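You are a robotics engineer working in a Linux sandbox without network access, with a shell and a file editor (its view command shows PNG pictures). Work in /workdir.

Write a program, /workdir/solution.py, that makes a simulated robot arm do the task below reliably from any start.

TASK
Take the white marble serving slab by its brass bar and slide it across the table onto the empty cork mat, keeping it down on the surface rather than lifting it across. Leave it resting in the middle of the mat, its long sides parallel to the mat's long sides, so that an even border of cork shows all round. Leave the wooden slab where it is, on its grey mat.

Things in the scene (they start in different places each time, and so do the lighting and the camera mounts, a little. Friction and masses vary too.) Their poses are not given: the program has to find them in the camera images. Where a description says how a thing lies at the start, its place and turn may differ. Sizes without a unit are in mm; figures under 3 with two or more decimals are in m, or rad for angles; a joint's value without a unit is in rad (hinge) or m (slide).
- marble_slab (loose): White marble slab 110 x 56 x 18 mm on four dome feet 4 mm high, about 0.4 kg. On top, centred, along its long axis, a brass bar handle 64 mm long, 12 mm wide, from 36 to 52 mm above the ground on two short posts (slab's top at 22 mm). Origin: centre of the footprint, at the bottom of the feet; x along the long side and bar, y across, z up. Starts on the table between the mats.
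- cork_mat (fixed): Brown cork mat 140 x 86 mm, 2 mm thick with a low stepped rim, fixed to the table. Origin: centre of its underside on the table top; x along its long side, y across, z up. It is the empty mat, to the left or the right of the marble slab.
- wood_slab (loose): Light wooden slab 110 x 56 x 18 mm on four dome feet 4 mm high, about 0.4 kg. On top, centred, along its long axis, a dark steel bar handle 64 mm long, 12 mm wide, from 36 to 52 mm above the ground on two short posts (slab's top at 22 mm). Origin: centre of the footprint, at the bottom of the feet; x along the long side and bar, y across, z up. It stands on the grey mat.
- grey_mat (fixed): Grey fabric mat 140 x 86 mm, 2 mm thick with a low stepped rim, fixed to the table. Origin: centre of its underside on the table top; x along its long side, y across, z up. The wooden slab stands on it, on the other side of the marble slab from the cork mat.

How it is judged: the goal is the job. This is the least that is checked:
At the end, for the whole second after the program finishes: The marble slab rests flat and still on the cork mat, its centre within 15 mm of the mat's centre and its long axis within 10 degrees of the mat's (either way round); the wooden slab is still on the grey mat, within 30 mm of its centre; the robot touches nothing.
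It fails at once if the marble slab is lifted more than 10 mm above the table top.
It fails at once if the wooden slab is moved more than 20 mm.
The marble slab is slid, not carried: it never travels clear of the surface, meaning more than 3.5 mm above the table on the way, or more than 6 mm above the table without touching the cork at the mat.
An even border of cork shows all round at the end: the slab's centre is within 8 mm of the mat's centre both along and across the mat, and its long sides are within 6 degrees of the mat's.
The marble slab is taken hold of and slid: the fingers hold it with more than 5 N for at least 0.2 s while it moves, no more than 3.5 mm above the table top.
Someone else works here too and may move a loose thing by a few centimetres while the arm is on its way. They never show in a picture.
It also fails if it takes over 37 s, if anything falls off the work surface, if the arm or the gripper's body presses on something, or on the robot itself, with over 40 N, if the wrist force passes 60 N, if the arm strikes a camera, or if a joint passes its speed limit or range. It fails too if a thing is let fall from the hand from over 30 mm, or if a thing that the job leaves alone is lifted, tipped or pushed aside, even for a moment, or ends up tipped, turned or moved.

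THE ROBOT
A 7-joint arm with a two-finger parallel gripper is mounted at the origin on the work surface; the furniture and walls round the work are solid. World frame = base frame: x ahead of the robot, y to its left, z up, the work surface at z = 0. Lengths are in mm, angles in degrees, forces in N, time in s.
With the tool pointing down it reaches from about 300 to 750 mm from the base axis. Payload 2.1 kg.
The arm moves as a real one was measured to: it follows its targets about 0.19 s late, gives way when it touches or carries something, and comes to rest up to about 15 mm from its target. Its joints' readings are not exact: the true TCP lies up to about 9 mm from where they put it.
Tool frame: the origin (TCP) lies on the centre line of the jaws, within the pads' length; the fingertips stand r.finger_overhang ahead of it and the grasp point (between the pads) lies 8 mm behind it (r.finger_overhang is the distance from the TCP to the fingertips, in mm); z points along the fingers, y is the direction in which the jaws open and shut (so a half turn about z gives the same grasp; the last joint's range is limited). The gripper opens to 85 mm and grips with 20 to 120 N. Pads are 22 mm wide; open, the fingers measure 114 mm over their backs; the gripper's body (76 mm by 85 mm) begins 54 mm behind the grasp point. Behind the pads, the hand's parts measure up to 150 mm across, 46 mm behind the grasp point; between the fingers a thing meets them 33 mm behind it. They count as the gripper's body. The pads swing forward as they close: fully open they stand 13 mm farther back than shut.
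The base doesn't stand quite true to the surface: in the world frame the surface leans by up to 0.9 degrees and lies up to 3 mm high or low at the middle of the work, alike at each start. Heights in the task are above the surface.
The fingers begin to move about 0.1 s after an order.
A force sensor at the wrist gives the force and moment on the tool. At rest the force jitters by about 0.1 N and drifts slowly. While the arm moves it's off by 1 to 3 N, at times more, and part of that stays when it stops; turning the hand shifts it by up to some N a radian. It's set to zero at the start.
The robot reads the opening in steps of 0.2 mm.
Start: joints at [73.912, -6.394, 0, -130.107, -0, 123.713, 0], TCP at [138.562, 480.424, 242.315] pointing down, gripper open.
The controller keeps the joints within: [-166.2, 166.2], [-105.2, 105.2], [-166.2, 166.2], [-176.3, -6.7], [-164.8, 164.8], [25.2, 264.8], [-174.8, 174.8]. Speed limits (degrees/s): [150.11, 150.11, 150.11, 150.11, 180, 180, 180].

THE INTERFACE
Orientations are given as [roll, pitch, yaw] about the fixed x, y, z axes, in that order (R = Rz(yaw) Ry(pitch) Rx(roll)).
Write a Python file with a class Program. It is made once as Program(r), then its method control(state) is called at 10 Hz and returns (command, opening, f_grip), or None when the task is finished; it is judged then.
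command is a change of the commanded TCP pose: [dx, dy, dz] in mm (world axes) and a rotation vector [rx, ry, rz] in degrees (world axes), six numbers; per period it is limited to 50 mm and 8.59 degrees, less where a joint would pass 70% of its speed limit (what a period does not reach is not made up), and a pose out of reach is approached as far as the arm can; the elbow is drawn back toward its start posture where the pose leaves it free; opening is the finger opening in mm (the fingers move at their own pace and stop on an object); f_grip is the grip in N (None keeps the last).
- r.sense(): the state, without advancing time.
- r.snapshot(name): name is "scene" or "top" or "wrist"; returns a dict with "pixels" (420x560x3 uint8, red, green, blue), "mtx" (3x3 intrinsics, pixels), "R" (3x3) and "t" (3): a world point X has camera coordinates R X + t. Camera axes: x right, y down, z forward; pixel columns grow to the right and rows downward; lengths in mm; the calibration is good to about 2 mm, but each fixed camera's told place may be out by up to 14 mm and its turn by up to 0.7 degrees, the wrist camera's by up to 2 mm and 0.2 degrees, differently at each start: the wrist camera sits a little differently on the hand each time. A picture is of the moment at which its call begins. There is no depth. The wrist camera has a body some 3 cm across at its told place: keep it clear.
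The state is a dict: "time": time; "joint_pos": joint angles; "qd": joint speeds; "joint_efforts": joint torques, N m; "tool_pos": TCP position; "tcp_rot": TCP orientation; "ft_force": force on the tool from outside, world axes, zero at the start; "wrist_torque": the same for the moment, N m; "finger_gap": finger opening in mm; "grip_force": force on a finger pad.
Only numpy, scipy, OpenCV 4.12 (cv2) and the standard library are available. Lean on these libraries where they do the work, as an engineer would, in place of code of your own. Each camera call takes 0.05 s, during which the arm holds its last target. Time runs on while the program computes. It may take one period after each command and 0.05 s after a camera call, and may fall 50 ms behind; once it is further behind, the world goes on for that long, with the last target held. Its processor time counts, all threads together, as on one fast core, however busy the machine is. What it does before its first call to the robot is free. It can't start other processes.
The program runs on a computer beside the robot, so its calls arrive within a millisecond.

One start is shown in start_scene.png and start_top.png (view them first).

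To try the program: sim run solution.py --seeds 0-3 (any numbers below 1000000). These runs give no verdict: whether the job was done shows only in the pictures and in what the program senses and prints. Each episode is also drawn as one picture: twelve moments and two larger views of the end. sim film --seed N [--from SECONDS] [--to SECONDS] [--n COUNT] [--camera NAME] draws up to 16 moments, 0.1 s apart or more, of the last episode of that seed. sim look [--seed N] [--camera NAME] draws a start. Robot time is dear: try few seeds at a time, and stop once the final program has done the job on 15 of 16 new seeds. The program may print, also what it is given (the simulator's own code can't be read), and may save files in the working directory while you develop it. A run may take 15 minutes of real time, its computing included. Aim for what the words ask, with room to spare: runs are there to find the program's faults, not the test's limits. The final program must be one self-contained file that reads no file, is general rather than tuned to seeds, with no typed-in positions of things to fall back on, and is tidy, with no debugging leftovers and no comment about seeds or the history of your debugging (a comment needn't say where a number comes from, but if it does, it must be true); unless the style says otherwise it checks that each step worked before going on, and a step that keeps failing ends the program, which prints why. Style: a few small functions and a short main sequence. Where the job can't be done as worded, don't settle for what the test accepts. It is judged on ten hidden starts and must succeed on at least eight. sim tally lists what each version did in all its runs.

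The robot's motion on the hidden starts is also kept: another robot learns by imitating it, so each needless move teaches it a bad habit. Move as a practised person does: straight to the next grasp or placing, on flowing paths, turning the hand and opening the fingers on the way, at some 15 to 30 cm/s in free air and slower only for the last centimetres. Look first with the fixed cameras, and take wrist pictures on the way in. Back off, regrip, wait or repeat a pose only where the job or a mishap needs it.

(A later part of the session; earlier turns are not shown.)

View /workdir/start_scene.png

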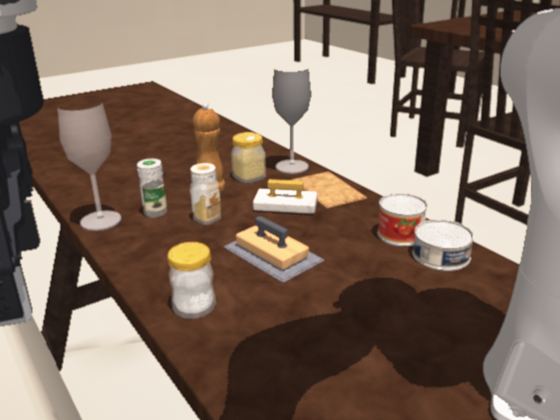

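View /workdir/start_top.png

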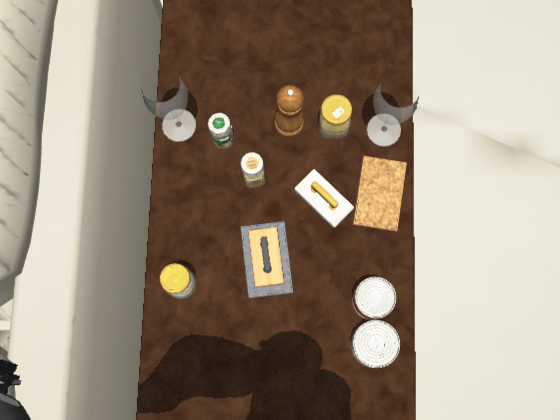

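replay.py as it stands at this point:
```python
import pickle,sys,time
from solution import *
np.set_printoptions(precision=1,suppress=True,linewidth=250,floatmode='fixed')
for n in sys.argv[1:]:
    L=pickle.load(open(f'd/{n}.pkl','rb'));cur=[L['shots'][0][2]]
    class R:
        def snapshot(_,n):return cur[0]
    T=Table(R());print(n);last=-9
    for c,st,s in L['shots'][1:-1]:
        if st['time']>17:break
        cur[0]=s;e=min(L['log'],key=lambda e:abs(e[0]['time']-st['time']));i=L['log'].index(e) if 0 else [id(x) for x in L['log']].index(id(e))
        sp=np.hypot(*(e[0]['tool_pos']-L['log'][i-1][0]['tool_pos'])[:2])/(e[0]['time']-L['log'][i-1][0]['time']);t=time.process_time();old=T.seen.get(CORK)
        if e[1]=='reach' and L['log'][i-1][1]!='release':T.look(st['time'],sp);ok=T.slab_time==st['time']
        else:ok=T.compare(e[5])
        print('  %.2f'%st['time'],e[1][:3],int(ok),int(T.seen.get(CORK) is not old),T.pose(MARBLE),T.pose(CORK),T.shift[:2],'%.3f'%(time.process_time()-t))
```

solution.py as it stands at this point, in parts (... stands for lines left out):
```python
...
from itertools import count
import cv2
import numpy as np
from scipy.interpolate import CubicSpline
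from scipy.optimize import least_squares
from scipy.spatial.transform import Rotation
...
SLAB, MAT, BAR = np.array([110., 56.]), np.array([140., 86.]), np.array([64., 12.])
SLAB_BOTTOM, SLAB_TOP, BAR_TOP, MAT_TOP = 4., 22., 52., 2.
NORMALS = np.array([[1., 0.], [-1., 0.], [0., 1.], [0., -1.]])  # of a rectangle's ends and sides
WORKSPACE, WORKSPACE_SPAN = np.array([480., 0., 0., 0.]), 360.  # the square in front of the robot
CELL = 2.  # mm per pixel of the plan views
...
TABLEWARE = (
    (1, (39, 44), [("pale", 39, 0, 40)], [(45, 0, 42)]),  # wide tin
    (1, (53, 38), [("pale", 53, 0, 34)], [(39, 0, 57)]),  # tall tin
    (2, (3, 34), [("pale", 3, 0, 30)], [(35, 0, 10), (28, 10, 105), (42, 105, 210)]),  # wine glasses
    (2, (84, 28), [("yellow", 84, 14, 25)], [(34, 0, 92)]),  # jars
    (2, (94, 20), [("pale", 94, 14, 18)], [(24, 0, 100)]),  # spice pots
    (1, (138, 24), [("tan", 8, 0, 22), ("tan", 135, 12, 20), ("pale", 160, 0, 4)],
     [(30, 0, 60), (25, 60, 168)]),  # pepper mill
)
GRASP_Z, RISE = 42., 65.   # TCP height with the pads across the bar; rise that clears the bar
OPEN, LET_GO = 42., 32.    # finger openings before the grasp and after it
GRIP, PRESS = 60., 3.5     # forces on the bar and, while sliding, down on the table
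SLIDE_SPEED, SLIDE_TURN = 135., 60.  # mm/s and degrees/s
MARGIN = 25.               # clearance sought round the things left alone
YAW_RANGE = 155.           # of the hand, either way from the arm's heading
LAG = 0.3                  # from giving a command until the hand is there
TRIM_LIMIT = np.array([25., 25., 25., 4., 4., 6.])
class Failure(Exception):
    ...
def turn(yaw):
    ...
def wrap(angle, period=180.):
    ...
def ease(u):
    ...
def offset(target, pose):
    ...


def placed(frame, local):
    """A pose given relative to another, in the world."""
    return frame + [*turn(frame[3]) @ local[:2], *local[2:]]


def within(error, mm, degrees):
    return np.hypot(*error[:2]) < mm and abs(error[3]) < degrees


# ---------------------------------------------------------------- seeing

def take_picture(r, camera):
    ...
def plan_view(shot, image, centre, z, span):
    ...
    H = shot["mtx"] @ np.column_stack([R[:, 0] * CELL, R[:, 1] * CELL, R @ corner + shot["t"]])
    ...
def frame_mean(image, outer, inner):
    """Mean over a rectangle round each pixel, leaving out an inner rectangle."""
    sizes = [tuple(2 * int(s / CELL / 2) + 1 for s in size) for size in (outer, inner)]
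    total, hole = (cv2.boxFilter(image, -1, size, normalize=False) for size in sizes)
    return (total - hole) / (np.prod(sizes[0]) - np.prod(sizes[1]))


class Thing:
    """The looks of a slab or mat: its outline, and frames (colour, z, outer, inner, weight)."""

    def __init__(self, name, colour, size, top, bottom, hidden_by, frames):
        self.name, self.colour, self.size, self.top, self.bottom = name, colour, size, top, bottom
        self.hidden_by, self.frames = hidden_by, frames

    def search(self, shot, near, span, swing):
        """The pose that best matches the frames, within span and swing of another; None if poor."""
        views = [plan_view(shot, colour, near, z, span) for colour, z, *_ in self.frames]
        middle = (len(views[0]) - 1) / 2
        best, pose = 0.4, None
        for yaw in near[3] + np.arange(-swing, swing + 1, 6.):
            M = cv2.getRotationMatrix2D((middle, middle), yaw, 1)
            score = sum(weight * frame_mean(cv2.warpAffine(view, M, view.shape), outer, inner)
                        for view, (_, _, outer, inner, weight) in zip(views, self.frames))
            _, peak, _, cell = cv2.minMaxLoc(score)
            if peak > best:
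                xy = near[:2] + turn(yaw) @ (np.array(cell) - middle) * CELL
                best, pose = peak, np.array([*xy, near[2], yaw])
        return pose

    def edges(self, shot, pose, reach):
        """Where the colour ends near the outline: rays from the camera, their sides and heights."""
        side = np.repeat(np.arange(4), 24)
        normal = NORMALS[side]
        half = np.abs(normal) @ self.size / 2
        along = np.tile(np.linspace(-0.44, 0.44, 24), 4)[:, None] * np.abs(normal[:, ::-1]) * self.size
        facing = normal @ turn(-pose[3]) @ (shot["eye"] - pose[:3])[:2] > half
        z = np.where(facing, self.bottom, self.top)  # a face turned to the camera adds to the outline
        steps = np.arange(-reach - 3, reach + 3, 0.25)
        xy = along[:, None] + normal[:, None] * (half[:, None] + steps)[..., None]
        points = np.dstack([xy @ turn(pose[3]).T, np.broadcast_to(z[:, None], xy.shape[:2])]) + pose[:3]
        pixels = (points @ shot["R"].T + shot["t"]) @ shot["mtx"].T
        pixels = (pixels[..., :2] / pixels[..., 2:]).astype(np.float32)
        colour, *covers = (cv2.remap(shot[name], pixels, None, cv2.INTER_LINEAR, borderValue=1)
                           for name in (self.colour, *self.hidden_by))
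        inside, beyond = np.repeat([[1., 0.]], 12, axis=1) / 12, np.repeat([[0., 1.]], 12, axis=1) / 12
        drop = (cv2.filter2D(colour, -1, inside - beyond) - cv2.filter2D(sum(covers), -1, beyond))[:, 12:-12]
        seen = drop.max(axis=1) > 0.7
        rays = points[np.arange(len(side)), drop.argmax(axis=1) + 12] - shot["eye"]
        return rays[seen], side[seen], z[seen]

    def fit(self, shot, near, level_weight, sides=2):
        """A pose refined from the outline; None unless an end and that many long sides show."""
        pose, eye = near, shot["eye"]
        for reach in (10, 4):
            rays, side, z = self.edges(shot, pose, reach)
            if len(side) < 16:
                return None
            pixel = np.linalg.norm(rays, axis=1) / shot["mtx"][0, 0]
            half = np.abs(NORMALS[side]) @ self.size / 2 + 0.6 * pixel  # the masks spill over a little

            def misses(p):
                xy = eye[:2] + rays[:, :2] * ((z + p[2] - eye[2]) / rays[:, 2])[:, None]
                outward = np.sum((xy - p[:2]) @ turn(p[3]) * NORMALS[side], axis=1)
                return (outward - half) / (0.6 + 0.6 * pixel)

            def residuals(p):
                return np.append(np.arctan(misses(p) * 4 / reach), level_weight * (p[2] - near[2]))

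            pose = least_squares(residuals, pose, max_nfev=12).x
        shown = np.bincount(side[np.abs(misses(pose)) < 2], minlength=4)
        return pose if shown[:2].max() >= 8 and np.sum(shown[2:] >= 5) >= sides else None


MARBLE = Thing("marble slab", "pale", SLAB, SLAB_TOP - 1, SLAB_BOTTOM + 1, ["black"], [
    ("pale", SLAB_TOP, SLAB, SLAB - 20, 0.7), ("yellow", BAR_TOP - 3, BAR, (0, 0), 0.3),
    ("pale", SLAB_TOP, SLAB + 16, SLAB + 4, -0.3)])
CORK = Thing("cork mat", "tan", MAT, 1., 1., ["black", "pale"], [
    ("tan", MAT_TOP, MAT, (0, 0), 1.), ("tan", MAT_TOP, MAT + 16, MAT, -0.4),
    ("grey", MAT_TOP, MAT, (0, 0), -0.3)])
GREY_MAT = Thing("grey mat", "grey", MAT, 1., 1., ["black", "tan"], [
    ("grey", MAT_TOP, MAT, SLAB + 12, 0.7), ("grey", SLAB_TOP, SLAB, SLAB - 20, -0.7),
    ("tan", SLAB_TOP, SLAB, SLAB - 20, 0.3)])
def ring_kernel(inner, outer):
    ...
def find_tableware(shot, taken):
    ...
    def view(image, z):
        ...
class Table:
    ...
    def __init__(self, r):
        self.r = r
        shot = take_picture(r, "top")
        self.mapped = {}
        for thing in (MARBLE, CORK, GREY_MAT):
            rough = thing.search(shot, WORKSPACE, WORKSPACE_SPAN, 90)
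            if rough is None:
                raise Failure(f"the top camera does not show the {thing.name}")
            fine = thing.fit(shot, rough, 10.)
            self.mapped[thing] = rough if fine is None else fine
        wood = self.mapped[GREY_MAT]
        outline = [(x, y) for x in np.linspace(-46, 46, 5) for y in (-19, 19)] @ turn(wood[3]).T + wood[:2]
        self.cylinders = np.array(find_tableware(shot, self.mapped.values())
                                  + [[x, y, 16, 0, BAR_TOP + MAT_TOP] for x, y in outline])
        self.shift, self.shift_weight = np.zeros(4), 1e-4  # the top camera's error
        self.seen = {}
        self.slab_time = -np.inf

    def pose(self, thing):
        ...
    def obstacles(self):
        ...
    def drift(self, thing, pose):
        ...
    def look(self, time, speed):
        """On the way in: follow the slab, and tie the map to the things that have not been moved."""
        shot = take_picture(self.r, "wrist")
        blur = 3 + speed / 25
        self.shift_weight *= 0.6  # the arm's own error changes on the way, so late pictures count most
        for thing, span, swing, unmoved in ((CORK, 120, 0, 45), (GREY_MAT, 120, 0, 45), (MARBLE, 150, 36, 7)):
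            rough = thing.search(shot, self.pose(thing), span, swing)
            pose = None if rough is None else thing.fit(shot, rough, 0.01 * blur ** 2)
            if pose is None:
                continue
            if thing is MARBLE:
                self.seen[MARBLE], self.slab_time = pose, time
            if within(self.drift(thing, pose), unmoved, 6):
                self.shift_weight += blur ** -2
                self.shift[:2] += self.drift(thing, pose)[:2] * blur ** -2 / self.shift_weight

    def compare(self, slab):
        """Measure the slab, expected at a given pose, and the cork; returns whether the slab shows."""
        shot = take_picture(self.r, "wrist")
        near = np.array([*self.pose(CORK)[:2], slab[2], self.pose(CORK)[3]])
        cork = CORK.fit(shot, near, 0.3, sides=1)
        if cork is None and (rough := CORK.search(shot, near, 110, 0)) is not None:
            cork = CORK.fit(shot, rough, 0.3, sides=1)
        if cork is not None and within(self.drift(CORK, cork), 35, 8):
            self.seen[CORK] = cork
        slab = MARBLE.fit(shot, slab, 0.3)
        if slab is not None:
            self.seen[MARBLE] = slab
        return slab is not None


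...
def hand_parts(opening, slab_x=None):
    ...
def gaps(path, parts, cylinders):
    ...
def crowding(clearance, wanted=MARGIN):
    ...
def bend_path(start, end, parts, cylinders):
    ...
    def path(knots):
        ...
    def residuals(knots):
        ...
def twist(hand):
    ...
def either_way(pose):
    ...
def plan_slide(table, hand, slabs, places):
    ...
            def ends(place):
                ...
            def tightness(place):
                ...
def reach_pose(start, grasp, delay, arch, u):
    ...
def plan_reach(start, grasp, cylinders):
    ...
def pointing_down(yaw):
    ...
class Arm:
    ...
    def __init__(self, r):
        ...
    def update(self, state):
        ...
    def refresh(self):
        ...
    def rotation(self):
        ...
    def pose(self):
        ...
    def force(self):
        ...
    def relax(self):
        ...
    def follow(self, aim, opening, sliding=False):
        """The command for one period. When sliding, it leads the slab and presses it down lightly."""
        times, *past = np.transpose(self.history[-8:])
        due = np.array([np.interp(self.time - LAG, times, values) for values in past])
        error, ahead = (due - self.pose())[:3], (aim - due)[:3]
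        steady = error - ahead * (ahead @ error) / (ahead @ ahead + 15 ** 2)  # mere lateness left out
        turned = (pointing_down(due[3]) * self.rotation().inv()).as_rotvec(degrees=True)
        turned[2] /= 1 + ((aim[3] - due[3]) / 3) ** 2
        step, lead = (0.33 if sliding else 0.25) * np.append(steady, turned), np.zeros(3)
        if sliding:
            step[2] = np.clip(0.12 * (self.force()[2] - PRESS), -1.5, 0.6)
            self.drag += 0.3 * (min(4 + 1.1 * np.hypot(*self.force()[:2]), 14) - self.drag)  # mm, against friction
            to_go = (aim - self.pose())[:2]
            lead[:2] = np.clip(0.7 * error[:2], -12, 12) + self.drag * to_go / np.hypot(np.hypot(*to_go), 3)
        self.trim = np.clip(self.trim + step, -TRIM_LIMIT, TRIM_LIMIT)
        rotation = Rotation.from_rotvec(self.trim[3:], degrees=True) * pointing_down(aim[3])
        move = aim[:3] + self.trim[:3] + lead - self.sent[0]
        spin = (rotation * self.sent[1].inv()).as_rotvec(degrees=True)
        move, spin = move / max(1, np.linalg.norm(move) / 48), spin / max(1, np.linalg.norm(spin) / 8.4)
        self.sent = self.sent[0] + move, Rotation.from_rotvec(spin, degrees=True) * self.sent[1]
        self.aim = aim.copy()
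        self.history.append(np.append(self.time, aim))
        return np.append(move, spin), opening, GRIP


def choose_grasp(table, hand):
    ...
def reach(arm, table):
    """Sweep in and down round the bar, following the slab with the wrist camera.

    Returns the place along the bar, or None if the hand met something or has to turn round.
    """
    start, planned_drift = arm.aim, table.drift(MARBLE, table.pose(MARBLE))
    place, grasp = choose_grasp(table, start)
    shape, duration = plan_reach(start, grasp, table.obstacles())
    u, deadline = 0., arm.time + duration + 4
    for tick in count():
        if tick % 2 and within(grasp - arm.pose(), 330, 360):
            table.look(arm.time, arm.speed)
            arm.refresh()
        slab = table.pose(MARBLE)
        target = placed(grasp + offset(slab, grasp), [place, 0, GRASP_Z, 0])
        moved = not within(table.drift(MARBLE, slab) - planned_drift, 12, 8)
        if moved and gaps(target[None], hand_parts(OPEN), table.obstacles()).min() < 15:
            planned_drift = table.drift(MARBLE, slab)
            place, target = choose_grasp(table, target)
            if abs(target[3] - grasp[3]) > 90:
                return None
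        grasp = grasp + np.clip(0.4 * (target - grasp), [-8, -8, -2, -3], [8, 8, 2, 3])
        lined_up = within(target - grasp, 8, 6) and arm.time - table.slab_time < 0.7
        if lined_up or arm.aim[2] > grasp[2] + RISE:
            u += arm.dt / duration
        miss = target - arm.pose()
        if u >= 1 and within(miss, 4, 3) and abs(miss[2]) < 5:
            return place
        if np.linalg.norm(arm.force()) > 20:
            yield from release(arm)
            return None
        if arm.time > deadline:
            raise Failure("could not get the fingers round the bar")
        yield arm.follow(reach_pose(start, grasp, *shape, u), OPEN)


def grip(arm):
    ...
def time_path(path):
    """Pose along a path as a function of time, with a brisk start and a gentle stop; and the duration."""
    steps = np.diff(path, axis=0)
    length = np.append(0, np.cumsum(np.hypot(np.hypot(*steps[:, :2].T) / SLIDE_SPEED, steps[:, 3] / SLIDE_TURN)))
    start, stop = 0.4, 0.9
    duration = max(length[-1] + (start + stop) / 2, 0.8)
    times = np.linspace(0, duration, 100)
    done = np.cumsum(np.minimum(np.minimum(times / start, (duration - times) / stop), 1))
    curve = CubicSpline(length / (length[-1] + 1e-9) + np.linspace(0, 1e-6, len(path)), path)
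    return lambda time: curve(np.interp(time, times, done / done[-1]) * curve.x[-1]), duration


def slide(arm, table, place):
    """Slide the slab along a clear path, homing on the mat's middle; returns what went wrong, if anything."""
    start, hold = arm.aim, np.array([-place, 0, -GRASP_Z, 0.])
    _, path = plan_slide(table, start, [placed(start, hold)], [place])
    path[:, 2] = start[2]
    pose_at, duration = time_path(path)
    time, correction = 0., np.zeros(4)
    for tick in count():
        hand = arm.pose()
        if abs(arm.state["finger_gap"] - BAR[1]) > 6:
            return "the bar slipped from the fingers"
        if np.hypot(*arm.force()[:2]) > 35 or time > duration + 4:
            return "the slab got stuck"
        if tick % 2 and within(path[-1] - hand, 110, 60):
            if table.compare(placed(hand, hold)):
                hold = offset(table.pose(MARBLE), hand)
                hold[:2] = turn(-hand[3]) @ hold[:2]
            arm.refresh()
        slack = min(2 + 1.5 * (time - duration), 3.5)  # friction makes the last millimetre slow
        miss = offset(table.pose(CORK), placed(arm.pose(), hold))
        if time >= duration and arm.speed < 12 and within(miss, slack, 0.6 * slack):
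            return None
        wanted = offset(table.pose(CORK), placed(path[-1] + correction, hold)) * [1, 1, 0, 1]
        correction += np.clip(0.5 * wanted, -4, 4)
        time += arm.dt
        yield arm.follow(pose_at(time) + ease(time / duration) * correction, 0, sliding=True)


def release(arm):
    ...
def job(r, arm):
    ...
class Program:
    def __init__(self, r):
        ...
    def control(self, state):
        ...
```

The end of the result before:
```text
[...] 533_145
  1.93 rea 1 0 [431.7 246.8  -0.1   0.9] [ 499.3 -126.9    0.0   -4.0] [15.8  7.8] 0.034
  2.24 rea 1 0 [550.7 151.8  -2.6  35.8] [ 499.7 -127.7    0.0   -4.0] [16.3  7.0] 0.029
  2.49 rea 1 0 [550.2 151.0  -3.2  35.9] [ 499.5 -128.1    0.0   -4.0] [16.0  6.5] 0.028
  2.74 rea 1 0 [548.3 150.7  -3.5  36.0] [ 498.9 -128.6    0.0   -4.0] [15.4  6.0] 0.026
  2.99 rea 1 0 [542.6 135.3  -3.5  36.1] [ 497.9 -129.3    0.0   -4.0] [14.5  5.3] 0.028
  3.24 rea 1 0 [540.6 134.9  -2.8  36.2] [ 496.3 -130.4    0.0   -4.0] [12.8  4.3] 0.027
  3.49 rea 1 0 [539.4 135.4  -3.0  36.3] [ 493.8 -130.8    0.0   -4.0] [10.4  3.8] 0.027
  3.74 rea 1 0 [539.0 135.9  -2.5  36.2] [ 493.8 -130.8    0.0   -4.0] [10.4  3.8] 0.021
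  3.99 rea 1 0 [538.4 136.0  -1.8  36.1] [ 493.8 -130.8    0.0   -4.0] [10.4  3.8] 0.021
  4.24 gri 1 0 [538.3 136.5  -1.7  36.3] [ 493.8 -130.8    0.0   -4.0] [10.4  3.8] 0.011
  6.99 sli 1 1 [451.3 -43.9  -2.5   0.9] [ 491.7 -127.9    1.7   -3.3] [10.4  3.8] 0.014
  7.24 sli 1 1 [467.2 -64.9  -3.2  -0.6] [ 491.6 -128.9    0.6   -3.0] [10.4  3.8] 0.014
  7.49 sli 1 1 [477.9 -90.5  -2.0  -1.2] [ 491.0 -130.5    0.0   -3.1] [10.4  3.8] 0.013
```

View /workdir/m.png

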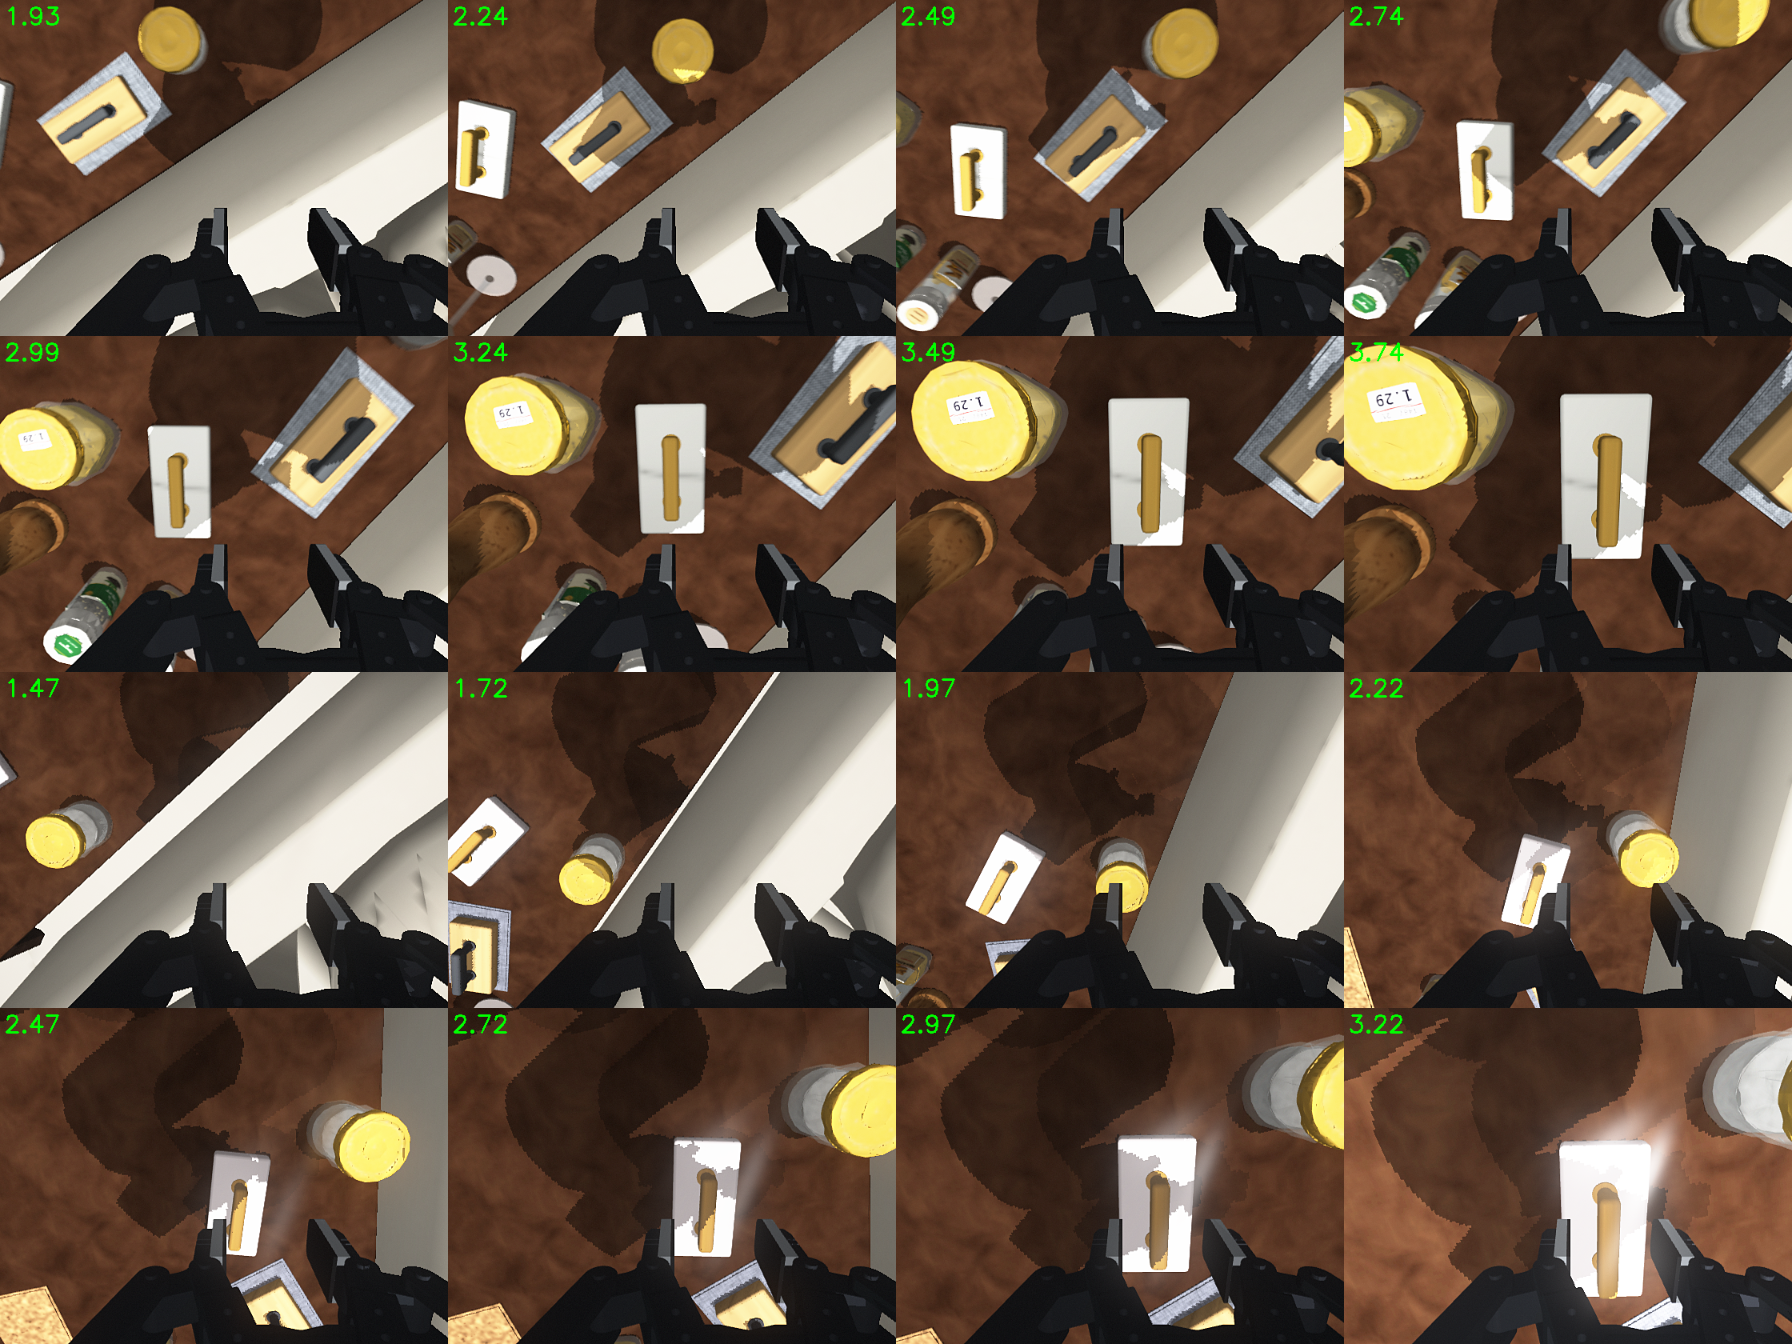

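```bash
cd /workdir; python3 - <<'E'
s=open('solution.py').read()
def rep(a,b):
    global s
    assert s.count(a)==1,a;s=s.replace(a,b)
def sub(a,b,new):
    global s
    i=s.index(a);j=s.index(b,i) if b else len(s);s=s[:i]+new+s[j:]
rep('("pale", SLAB_TOP, SLAB + 16, SLAB + 4, -0.3)])','("pale", SLAB_TOP, SLAB + 16, SLAB + 4, -0.3), ("tan", SLAB_TOP, SLAB, SLAB - 20, -0.5)])')
rep('np.zeros(4), 1e-4  # the top camera\'s error','np.zeros(4), 0.  # the top camera\'s error, and how well it is known')
sub('        for thing, span, swing, unmoved','    def compare','''        for thing, span, swing in ((CORK, 120, 0), (GREY_MAT, 120, 0), (MARBLE, 150, 36)):
            rough = thing.search(shot, self.pose(thing), span, swing)
            pose = None if rough is None else thing.fit(shot, rough, 0.01 * blur ** 2)
            if pose is None or not within(pose - self.pose(thing), 90, 360):
                continue
            if thing is MARBLE:
                self.seen[MARBLE], self.slab_time = pose, time
            unmoved = 7 if thing is MARBLE and self.shift_weight else 45
            if within(self.drift(thing, pose), unmoved, 6):
                self.shift_weight += blur ** -2
                self.shift[:2] += self.drift(thing, pose)[:2] * blur ** -2 / self.shift_weight

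''')
rep('''            step[2] = np.clip(0.12''','''            if self.speed < 5 and np.linalg.norm(ahead) < 1:  # stuck just short of the aim
                step[:2] *= 2.2
            step[2] = np.clip(0.12''')
rep('min(2 + 1.5 * (time - duration), 3.5)','min(2 + 1.2 * (time - duration), 3.5)')
rep('def within(error, mm, degrees):','def within(error, mm, degrees=np.inf):')
s=s.replace(', 90, 360)',', 90)').replace(', 330, 360)',', 330)')
rep('np.cumsum(np.hypot(np.hypot(*steps[:, :2].T) / SLIDE_SPEED, steps[:, 3] / SLIDE_TURN)))','np.cumsum(needs))')
rep('''    length = np.append''','''    needs = np.hypot(np.hypot(*steps[:, :2].T) / SLIDE_SPEED, steps[:, 3] / SLIDE_TURN) + 1e-6
    length = np.append''')
rep('''    start, stop = 0.4, 0.9
''','''    start, stop = 0.4, 0.9  # seconds
''')
rep('CubicSpline(length / (length[-1] + 1e-9) + np.linspace(0, 1e-6, len(path)), path)','CubicSpline(length / length[-1], path)')
rep('done / done[-1]) * curve.x[-1])','done / done[-1]))')
open('solution.py','w').write(s)
E
python3 replay.py 533_145 426_143 | grep -v sli | cut -c1-100; python3 t3.py 0 | awk '{print $2}' | uniq -c; python3 t3.py 42 | awk '{print $2}' | uniq -c; sed -n '205,600p' solution.py; awk 'length>118' solution.py
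```

```text
533_145
  1.93 rea 0 0 [549.0 153.2  -0.0  35.7] [ 499.5 -126.8    0.0   -4.0] [16.0  7.9] 0.025
  2.24 rea 1 0 [550.7 151.8  -2.5  35.8] [ 499.7 -127.6    0.0   -4.0] [16.3  7.0] 0.029
  2.49 rea 1 0 [550.2 151.0  -3.2  35.9] [ 499.5 -128.1    0.0   -4.0] [16.0  6.5] 0.030
  2.74 rea 1 0 [548.3 150.7  -3.5  36.0] [ 498.9 -128.6    0.0   -4.0] [15.4  6.0] 0.028
  2.99 rea 1 0 [542.6 135.3  -3.5  36.1] [ 497.9 -129.3    0.0   -4.0] [14.5  5.3] 0.029
  3.24 rea 1 0 [540.6 134.9  -2.8  36.2] [ 496.2 -130.4    0.0   -4.0] [12.8  4.3] 0.029
  3.49 rea 1 0 [539.4 135.4  -3.0  36.3] [ 493.8 -130.8    0.0   -4.0] [10.4  3.8] 0.030
  3.74 rea 1 0 [539.0 135.9  -2.5  36.2] [ 493.8 -130.8    0.0   -4.0] [10.4  3.8] 0.023
  3.99 rea 1 0 [538.4 136.0  -1.8  36.1] [ 493.8 -130.8    0.0   -4.0] [10.4  3.8] 0.023
  4.24 gri 1 0 [538.3 136.5  -1.7  36.3] [ 493.8 -130.8    0.0   -4.0] [10.4  3.8] 0.010
  9.49 - 1 1 [ 491.8 -128.7   -2.7   -3.0] [ 490.4 -130.2   -0.4   -3.2] [10.4  3.8] 0.013
426_143
  1.47 rea 0 0 [426.2 143.9  -0.0 -13.7] [ 573.6 -103.4    0.0    5.4] [0.0 0.0] 0.022
  1.72 rea 1 0 [435.8 148.3  -0.5 -13.4] [583.1 -98.9   0.0   5.4] [9.5 4.4] 0.036
  1.97 rea 1 0 [434.8 147.5  -0.9 -13.1] [582.6 -99.5   0.0   5.4] [9.0 3.9] 0.029
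  2.22 rea 1 0 [431.4 170.0  -1.3 -12.8] [582.6 -99.5   0.0   5.4] [9.0 3.9] 0.029
  2.47 rea 1 0 [429.9 169.1  -1.9 -12.9] [582.6 -99.5   0.0   5.4] [9.0 3.9] 0.033
  2.72 rea 1 0 [428.7 168.9  -1.6 -12.8] [582.6 -99.5   0.0   5.4] [9.0 3.9] 0.028
  2.97 rea 1 0 [427.7 168.8  -0.6 -12.9] [582.6 -99.5   0.0   5.4] [9.0 3.9] 0.028
  3.22 rea 1 0 [427.1 168.9   0.1 -12.8] [582.6 -99.5   0.0   5.4] [9.0 3.9] 0.031
  3.47 gri 1 0 [426.5 169.1   0.3 -12.9] [582.6 -99.5   0.0   5.4] [9.0 3.9] 0.018
  7.27 rel 1 1 [ 578.2 -102.0   -2.8    5.9] [ 577.0 -103.4   -2.0    6.2] [9.0 3.9] 0.018
  8.42 - 1 1 [ 578.6 -102.5   -4.1    6.6] [ 577.4 -104.2   -2.9    6.1] [9.0 3.9] 0.018
     42 24
     42 24
    corner = WORKSPACE[:2] - WORKSPACE_SPAN
    free = np.ones_like(view("light", 0))
    for pose in taken:
        cv2.circle(free, np.int32((pose[:2] - corner) / CELL), int(45 / CELL), 0, -1)
    found = []
    for number, (edge_z, edge_radius), rings, shape in TABLEWARE:
        gx, gy = (cv2.Sobel(view("light", edge_z), -1, *order) for order in ((1, 0), (0, 1)))
        size = cv2.magnitude(gx, gy) + 0.4
        ring, nx, ny = ring_kernel(edge_radius - CELL, edge_radius + CELL)
        score = -cv2.filter2D(gx / size, -1, ring * nx) - cv2.filter2D(gy / size, -1, ring * ny)
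        for colour, z, inner, outer in rings:
            score *= cv2.filter2D(view(colour, z), -1, ring_kernel(inner, outer)[0])
        for _ in range(number):
            _, peak, _, cell = cv2.minMaxLoc(score * free)
            if peak > 0.2:
                found += [[*(corner + np.array(cell) * CELL), *cylinder] for cylinder in shape]
                cv2.circle(free, cell, int((edge_radius + 16) / CELL), 0, -1)
    return found


class Table:
    """Where things are, as the hand will meet them."""

    def __init__(self, r):
        self.r = r
        shot = take_picture(r, "top")
        self.mapped = {}
        for thing in (MARBLE, CORK, GREY_MAT):
            rough = thing.search(shot, WORKSPACE, WORKSPACE_SPAN, 90)
            if rough is None:
                raise Failure(f"the top camera does not show the {thing.name}")
            fine = thing.fit(shot, rough, 10.)
            self.mapped[thing] = rough if fine is None else fine
        wood = self.mapped[GREY_MAT]
        outline = [(x, y) for x in np.linspace(-46, 46, 5) for y in (-19, 19)] @ turn(wood[3]).T + wood[:2]
        self.cylinders = np.array(find_tableware(shot, self.mapped.values())
                                  + [[x, y, 16, 0, BAR_TOP + MAT_TOP] for x, y in outline])
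        self.shift, self.shift_weight = np.zeros(4), 0.  # the top camera's error, and how well it is known
        self.seen = {}
        self.slab_time = -np.inf

    def pose(self, thing):
        return self.seen.get(thing, self.mapped[thing] + self.shift)

    def obstacles(self):
        return self.cylinders + [*self.shift[:2], 0, 0, 0]

    def drift(self, thing, pose):
        """How far a sighting lies from where the map puts the thing."""
        return offset(pose, self.mapped[thing] + self.shift)

    def look(self, time, speed):
        """On the way in: follow the slab, and tie the map to the things that have not been moved."""
        shot = take_picture(self.r, "wrist")
        blur = 3 + speed / 25
        self.shift_weight *= 0.6  # the arm's own error changes on the way, so late pictures count most
        for thing, span, swing in ((CORK, 120, 0), (GREY_MAT, 120, 0), (MARBLE, 150, 36)):
            rough = thing.search(shot, self.pose(thing), span, swing)
            pose = None if rough is None else thing.fit(shot, rough, 0.01 * blur ** 2)
            if pose is None or not within(pose - self.pose(thing), 90):
                continue
            if thing is MARBLE:
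                self.seen[MARBLE], self.slab_time = pose, time
            unmoved = 7 if thing is MARBLE and self.shift_weight else 45
            if within(self.drift(thing, pose), unmoved, 6):
                self.shift_weight += blur ** -2
                self.shift[:2] += self.drift(thing, pose)[:2] * blur ** -2 / self.shift_weight

    def compare(self, slab):
        """Measure the slab, expected at a given pose, and the cork; returns whether the slab shows."""
        shot = take_picture(self.r, "wrist")
        near = np.array([*self.pose(CORK)[:2], slab[2], self.pose(CORK)[3]])
        cork = CORK.fit(shot, near, 0.3, sides=1)
        if cork is None and (rough := CORK.search(shot, near, 110, 0)) is not None:
            cork = CORK.fit(shot, rough, 0.3, sides=1)
        if cork is not None and within(self.drift(CORK, cork), 35, 8):
            self.seen[CORK] = cork
        slab = MARBLE.fit(shot, slab, 0.3)
        if slab is not None:
            self.seen[MARBLE] = slab
        return slab is not None


# ---------------------------------------------------------------- planning

def hand_parts(opening, slab_x=None):
    """Rounded boxes about the TCP (centre x, y, half sizes x, y, rounding, bottom, top)."""
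    parts = [
        [0, 0, 12, 15 + opening / 2, 0, -11, 35],      # fingers
        [0, 0, 19, 42 + opening * 0.4, 0, 32, 55],     # their links
        [0, 0, 15, 63 + opening * 0.14, 0, 55, 100],   # knuckles
        [0, 0, 0, 2, 42, 46, 160],                     # gripper body
        [-75, -22, 0, 0, 20, 112, 160],                # camera
        [0, 0, 0, 0, 50, 155, 300],                    # last link
        [42, -42, 0, 0, 32, 172, 300],                 # lug on it
    ]
    if slab_x is not None:
        parts.append([slab_x, 0, *SLAB / 2, 0, -GRASP_Z, SLAB_TOP - GRASP_Z])
    return np.array(parts)


def gaps(path, parts, cylinders):
    """Clearance from the nearest part to each cylinder, for each hand pose of a path."""
    yaw, z = np.radians(path[:, 3:]), path[:, 2, None, None]
    dx, dy = cylinders[:, 0] - path[:, :1], cylinders[:, 1] - path[:, 1:2]
    local = np.dstack([dx * np.cos(yaw) + dy * np.sin(yaw), dy * np.cos(yaw) - dx * np.sin(yaw)])
    ox, oy = np.moveaxis(np.abs(local[:, :, None] - parts[:, :2]) - parts[:, 2:4], -1, 0)
    beside = np.hypot(np.maximum(ox, 0), np.maximum(oy, 0)) + np.minimum(np.maximum(ox, oy), 0)
    apart = np.maximum(z + parts[:, 5] - cylinders[:, 4:], cylinders[:, 3:4] - z - parts[:, 6])
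    return np.maximum(beside - parts[:, 4] - cylinders[:, 2:3], apart).min(axis=2)


def crowding(clearance, wanted=MARGIN):
    return np.maximum(wanted - clearance, 0).ravel() ** 2 / 10


def bend_path(start, end, parts, cylinders):
    """A short smooth path of hand poses, bent round the cylinders: (cost, path)."""
    u = np.linspace(0, 1, 25)[:, None]
    line = start + u * (end - start)
    line[:, 2] = GRASP_Z
    bend = CubicSpline(np.linspace(0, 1, 5), np.eye(5)[:, 1:-1], bc_type="natural")(u[:, 0])
    cylinders = cylinders[gaps(line, parts, cylinders).min(axis=0) < 130]
    clear, gain = gaps(line, parts, cylinders), 0.5 * np.linalg.norm(end - start)
    wanted = np.minimum(np.minimum(clear[0] + gain * u, clear[-1] + gain * (1 - u)), MARGIN)

    def path(knots):
        return line + np.insert(bend @ knots.reshape(3, 3), 2, 0, axis=1)

    def residuals(knots):
        poses = path(knots)
        return np.concatenate([crowding(gaps(poses, parts, cylinders), wanted),
                               np.diff(poses, axis=0).ravel(), 4 * np.diff(poses, 2, axis=0).ravel()])

    across = turn(90) @ (end - start)[:2] / (np.hypot(*(end - start)[:2]) + 1e-6)
    sides = (0, 100, -100) if (clear - wanted).min(initial=0) < -MARGIN else (0,)
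    tries = [least_squares(residuals, np.outer([0.7, 1, 0.7], [*across * side, 0]).ravel(),
                           x_scale=20, ftol=1e-2, max_nfev=20) for side in sides]
    best = min(tries, key=lambda result: result.cost)
    return best.cost, path(best.x)


def twist(hand):
    """The hand's yaw from the arm's heading, which the last joint has to supply."""
    return hand[3] - np.degrees(np.arctan2(hand[1], hand[0]))


def either_way(pose):
    """A thing's pose with each yaw, half turns apart, that the wrist can turn to."""
    poses = [np.append(pose[:3], wrap(pose[3]) + half_turn) for half_turn in (-180, 0, 180)]
    return [pose for pose in poses if abs(twist(pose)) < YAW_RANGE]


def plan_slide(table, hand, slabs, places):
    """The best of the slab's headings and places along its bar to hold it by: (place, hand path)."""
    cylinders, options = table.obstacles(), []
    for slab in slabs:
        for cork in either_way(table.pose(CORK)):
            def ends(place):
                return np.array([placed(pose * [1, 1, 0, 1], [place, 0, GRASP_Z, 0]) for pose in (slab, cork)])

            def tightness(place):
                clear = gaps(ends(place), hand_parts(OPEN, -place), cylinders)
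                return 2 * np.sum(crowding(clear) ** 2) + place ** 2

            if abs(cork[3] - slab[3]) <= 160:
                place = min(places, key=tightness)
                cost, path = bend_path(*ends(place), hand_parts(BAR[1], -place), cylinders)
                cost += tightness(place) + 0.04 * (twist(slab) - twist(hand)) ** 2
                options.append((cost, place, path))
    if not options:
        raise Failure("the wrist cannot turn the slab to the mat")
    return min(options, key=lambda option: option[0])[1:]


def reach_pose(start, grasp, delay, arch, u):
    """Pose at share u of a reach that is over the grasp early and descends after a delay."""
    share = ease(np.stack([u / 0.72, u / 0.72, (u - delay) / (1 - delay), u / 0.68], axis=-1))
    return start + share * (grasp - start) + np.multiply.outer(ease(4 * u), [0, 0, arch, 0]) * (1 - share)


def plan_reach(start, grasp, cylinders):
    """The most direct reach that keeps clear of the cylinders: (delay, arch) and duration."""
    shapes = [(delay, arch) for arch in (0, 60, 120) for delay in np.linspace(0.3, 0.65, 6)]
    u = np.linspace(0, 1, 40)
    clear = np.array([gaps(reach_pose(start, grasp, *shape, u), hand_parts(OPEN), cylinders).min()
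                      for shape in shapes])
    delay, arch = shapes[np.argmax(clear >= min(1.5 * MARGIN, clear.max() - 3))]
    move = np.abs(grasp - start)
    return (delay, arch), max(np.hypot(*move[:2]) / 145, move[3] / 36, (move[2] + arch) / 140 / (1 - delay), 1.)


# ---------------------------------------------------------------- moving

def pointing_down(yaw):
    return Rotation.from_euler("xyz", [180, 0, yaw], degrees=True)


class Arm:
    """Follows poses with the tool down, trimming away what the compliant arm falls short by."""

    def __init__(self, r):
        self.r, self.state = r, r.sense()
        self.time, self.dt, self.speed = self.state["time"], 0.1, 0.
        self.sent = np.array(self.state["tool_pos"]), self.rotation()
        self.aim = np.append(self.state["tool_pos"], self.state["tcp_rot"][2])
        self.history = [np.append(self.time, self.aim)]
        self.trim, self.rest_force, self.drag = np.zeros(6), np.zeros(3), 8.

    def update(self, state):
        elapsed = max(state["time"] - self.time, 0.05)
        self.speed = np.hypot(*np.subtract(state["tool_pos"], self.state["tool_pos"])[:2]) / elapsed
        self.state, self.time, self.dt = state, state["time"], 0.1

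    def refresh(self):
        """Catch up after a picture, which lengthens the period."""
        self.update(self.r.sense())
        self.dt = 0.15

    def rotation(self):
        return Rotation.from_euler("xyz", self.state["tcp_rot"], degrees=True)

    def pose(self):
        yaw = self.aim[3] + wrap(self.state["tcp_rot"][2] - self.aim[3], 360)
        return np.append(self.state["tool_pos"], yaw)

    def force(self):
        return self.state["ft_force"] - self.rest_force

    def relax(self):
        """Aim at where the hand is, so that it stops pushing."""
        self.aim = self.pose()
        self.history = [np.append(self.time, self.aim)]
        self.trim[:3] = 0

    def follow(self, aim, opening, sliding=False):
        """The command for one period. When sliding, it leads the slab and presses it down lightly."""
        times, *past = np.transpose(self.history[-8:])
        due = np.array([np.interp(self.time - LAG, times, values) for values in past])
        error, ahead = (due - self.pose())[:3], (aim - due)[:3]
        steady = error - ahead * (ahead @ error) / (ahead @ ahead + 15 ** 2)  # mere lateness left out
        turned = (pointing_down(due[3]) * self.rotation().inv()).as_rotvec(degrees=True)
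        turned[2] /= 1 + ((aim[3] - due[3]) / 3) ** 2
        step, lead = (0.33 if sliding else 0.25) * np.append(steady, turned), np.zeros(3)
        if sliding:
            if self.speed < 5 and np.linalg.norm(ahead) < 1:  # stuck just short of the aim
                step[:2] *= 2.2
            step[2] = np.clip(0.12 * (self.force()[2] - PRESS), -1.5, 0.6)
            self.drag += 0.3 * (min(4 + 1.1 * np.hypot(*self.force()[:2]), 14) - self.drag)  # mm, against friction
            to_go = (aim - self.pose())[:2]
            lead[:2] = np.clip(0.7 * error[:2], -12, 12) + self.drag * to_go / np.hypot(np.hypot(*to_go), 3)
        self.trim = np.clip(self.trim + step, -TRIM_LIMIT, TRIM_LIMIT)
        rotation = Rotation.from_rotvec(self.trim[3:], degrees=True) * pointing_down(aim[3])
        move = aim[:3] + self.trim[:3] + lead - self.sent[0]
        spin = (rotation * self.sent[1].inv()).as_rotvec(degrees=True)
        move, spin = move / max(1, np.linalg.norm(move) / 48), spin / max(1, np.linalg.norm(spin) / 8.4)
        self.sent = self.sent[0] + move, Rotation.from_rotvec(spin, degrees=True) * self.sent[1]
        self.aim = aim.copy()
        self.history.append(np.append(self.time, aim))
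        return np.append(move, spin), opening, GRIP


def choose_grasp(table, hand):
    """The place along the bar to take, and the hand's pose there."""
    place, path = plan_slide(table, hand, either_way(table.pose(MARBLE)), (0, -20, 20))
    return place, path[0] + [0, 0, table.pose(MARBLE)[2], 0]


def reach(arm, table):
    """Sweep in and down round the bar, following the slab with the wrist camera.

    Returns the place along the bar, or None if the hand met something or has to turn round.
    """
    start, planned_drift = arm.aim, table.drift(MARBLE, table.pose(MARBLE))
    place, grasp = choose_grasp(table, start)
    shape, duration = plan_reach(start, grasp, table.obstacles())
    u, deadline = 0., arm.time + duration + 4
    for tick in count():
        if tick % 2 and within(grasp - arm.pose(), 330):
            table.look(arm.time, arm.speed)
            arm.refresh()
        slab = table.pose(MARBLE)
        target = placed(grasp + offset(slab, grasp), [place, 0, GRASP_Z, 0])
        moved = not within(table.drift(MARBLE, slab) - planned_drift, 12, 8)
        if moved and gaps(target[None], hand_parts(OPEN), table.obstacles()).min() < 15:
            planned_drift = table.drift(MARBLE, slab)
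            place, target = choose_grasp(table, target)
            if abs(target[3] - grasp[3]) > 90:
                return None
        grasp = grasp + np.clip(0.4 * (target - grasp), [-8, -8, -2, -3], [8, 8, 2, 3])
        lined_up = within(target - grasp, 8, 6) and arm.time - table.slab_time < 0.7
        if lined_up or arm.aim[2] > grasp[2] + RISE:
            u += arm.dt / duration
        miss = target - arm.pose()
        if u >= 1 and within(miss, 4, 3) and abs(miss[2]) < 5:
            return place
        if np.linalg.norm(arm.force()) > 20:
            yield from release(arm)
            return None
        if arm.time > deadline:
            raise Failure("could not get the fingers round the bar")
        yield arm.follow(reach_pose(start, grasp, *shape, u), OPEN)


def grip(arm):
    """Close the fingers; returns whether the bar is between the pads."""
    arm.rest_force = np.array(arm.state["ft_force"])
    for _ in range(15):
        yield arm.follow(arm.aim, 0)
        if arm.state["grip_force"] > 15:
            return abs(arm.state["finger_gap"] - BAR[1]) < 5
    return False


def time_path(path):
    """Pose along a path as a function of time, with a brisk start and a gentle stop; and the duration."""
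    steps = np.diff(path, axis=0)
    needs = np.hypot(np.hypot(*steps[:, :2].T) / SLIDE_SPEED, steps[:, 3] / SLIDE_TURN) + 1e-6
    length = np.append(0, np.cumsum(needs))
    start, stop = 0.4, 0.9  # seconds
    duration = max(length[-1] + (start + stop) / 2, 0.8)
    times = np.linspace(0, duration, 100)
    done = np.cumsum(np.minimum(np.minimum(times / start, (duration - times) / stop), 1))
    curve = CubicSpline(length / length[-1], path)
    return lambda time: curve(np.interp(time, times, done / done[-1])), duration


def slide(arm, table, place):
    """Slide the slab along a clear path, homing on the mat's middle; returns what went wrong, if anything."""
    start, hold = arm.aim, np.array([-place, 0, -GRASP_Z, 0.])
    _, path = plan_slide(table, start, [placed(start, hold)], [place])
    path[:, 2] = start[2]
    pose_at, duration = time_path(path)
    time, correction = 0., np.zeros(4)
    for tick in count():
        hand = arm.pose()
        if abs(arm.state["finger_gap"] - BAR[1]) > 6:
            return "the bar slipped from the fingers"
        if np.hypot(*arm.force()[:2]) > 35 or time > duration + 4:
            return "the slab got stuck"
        if tick % 2 and within(path[-1] - hand, 110, 60):
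            if table.compare(placed(hand, hold)):
                hold = offset(table.pose(MARBLE), hand)
                hold[:2] = turn(-hand[3]) @ hold[:2]
            arm.refresh()
        slack = min(2 + 1.2 * (time - duration), 3.5)  # friction makes the last millimetre slow
        miss = offset(table.pose(CORK), placed(arm.pose(), hold))
        if time >= duration and arm.speed < 12 and within(miss, slack, 0.6 * slack):
            return None
        wanted = offset(table.pose(CORK), placed(path[-1] + correction, hold)) * [1, 1, 0, 1]
        correction += np.clip(0.5 * wanted, -4, 4)
        time += arm.dt
        yield arm.follow(pose_at(time) + ease(time / duration) * correction, 0, sliding=True)


def release(arm):
    """Take the load off, open the fingers and rise clear of the bar."""
    arm.relax()
    start, deadline = arm.aim, arm.time + 1.5
    while arm.state["finger_gap"] < BAR[1] + 5:
        if arm.time > deadline:
            raise Failure("the fingers do not open")
        yield arm.follow(start, LET_GO)
    for u in np.arange(1, 10) / 7:
        yield arm.follow(start + [0, 0, RISE * ease(u), 0], LET_GO)


def job(r, arm):
    table = Table(r)
    for _ in range(4):
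        place = yield from reach(arm, table)
        if place is None:
            trouble = "the way to the bar keeps being blocked"
            continue
        trouble = (yield from slide(arm, table, place)) if (yield from grip(arm)) else "the fingers missed the bar"
        slab = placed(arm.pose(), [-place, 0, -GRASP_Z, 0])
        yield from release(arm)
        if table.compare(slab) and CORK in table.seen:
            error = offset(table.pose(MARBLE), table.pose(CORK))
            if within(error, 5, 3.5):
                print(f"Done: {np.hypot(*error[:2]):.1f} mm and {abs(error[3]):.1f} degrees off the mat's middle.")
                return
        trouble = trouble or "the slab is not seen in the middle of the mat"
        print(f"Not done yet: {trouble}.")
    raise Failure(trouble)


class Program:
    def __init__(self, r):
        self.arm = Arm(r)
        self.steps = job(r, self.arm)

    def control(self, state):
        self.arm.update(state)
        try:
            return next(self.steps, None)
```

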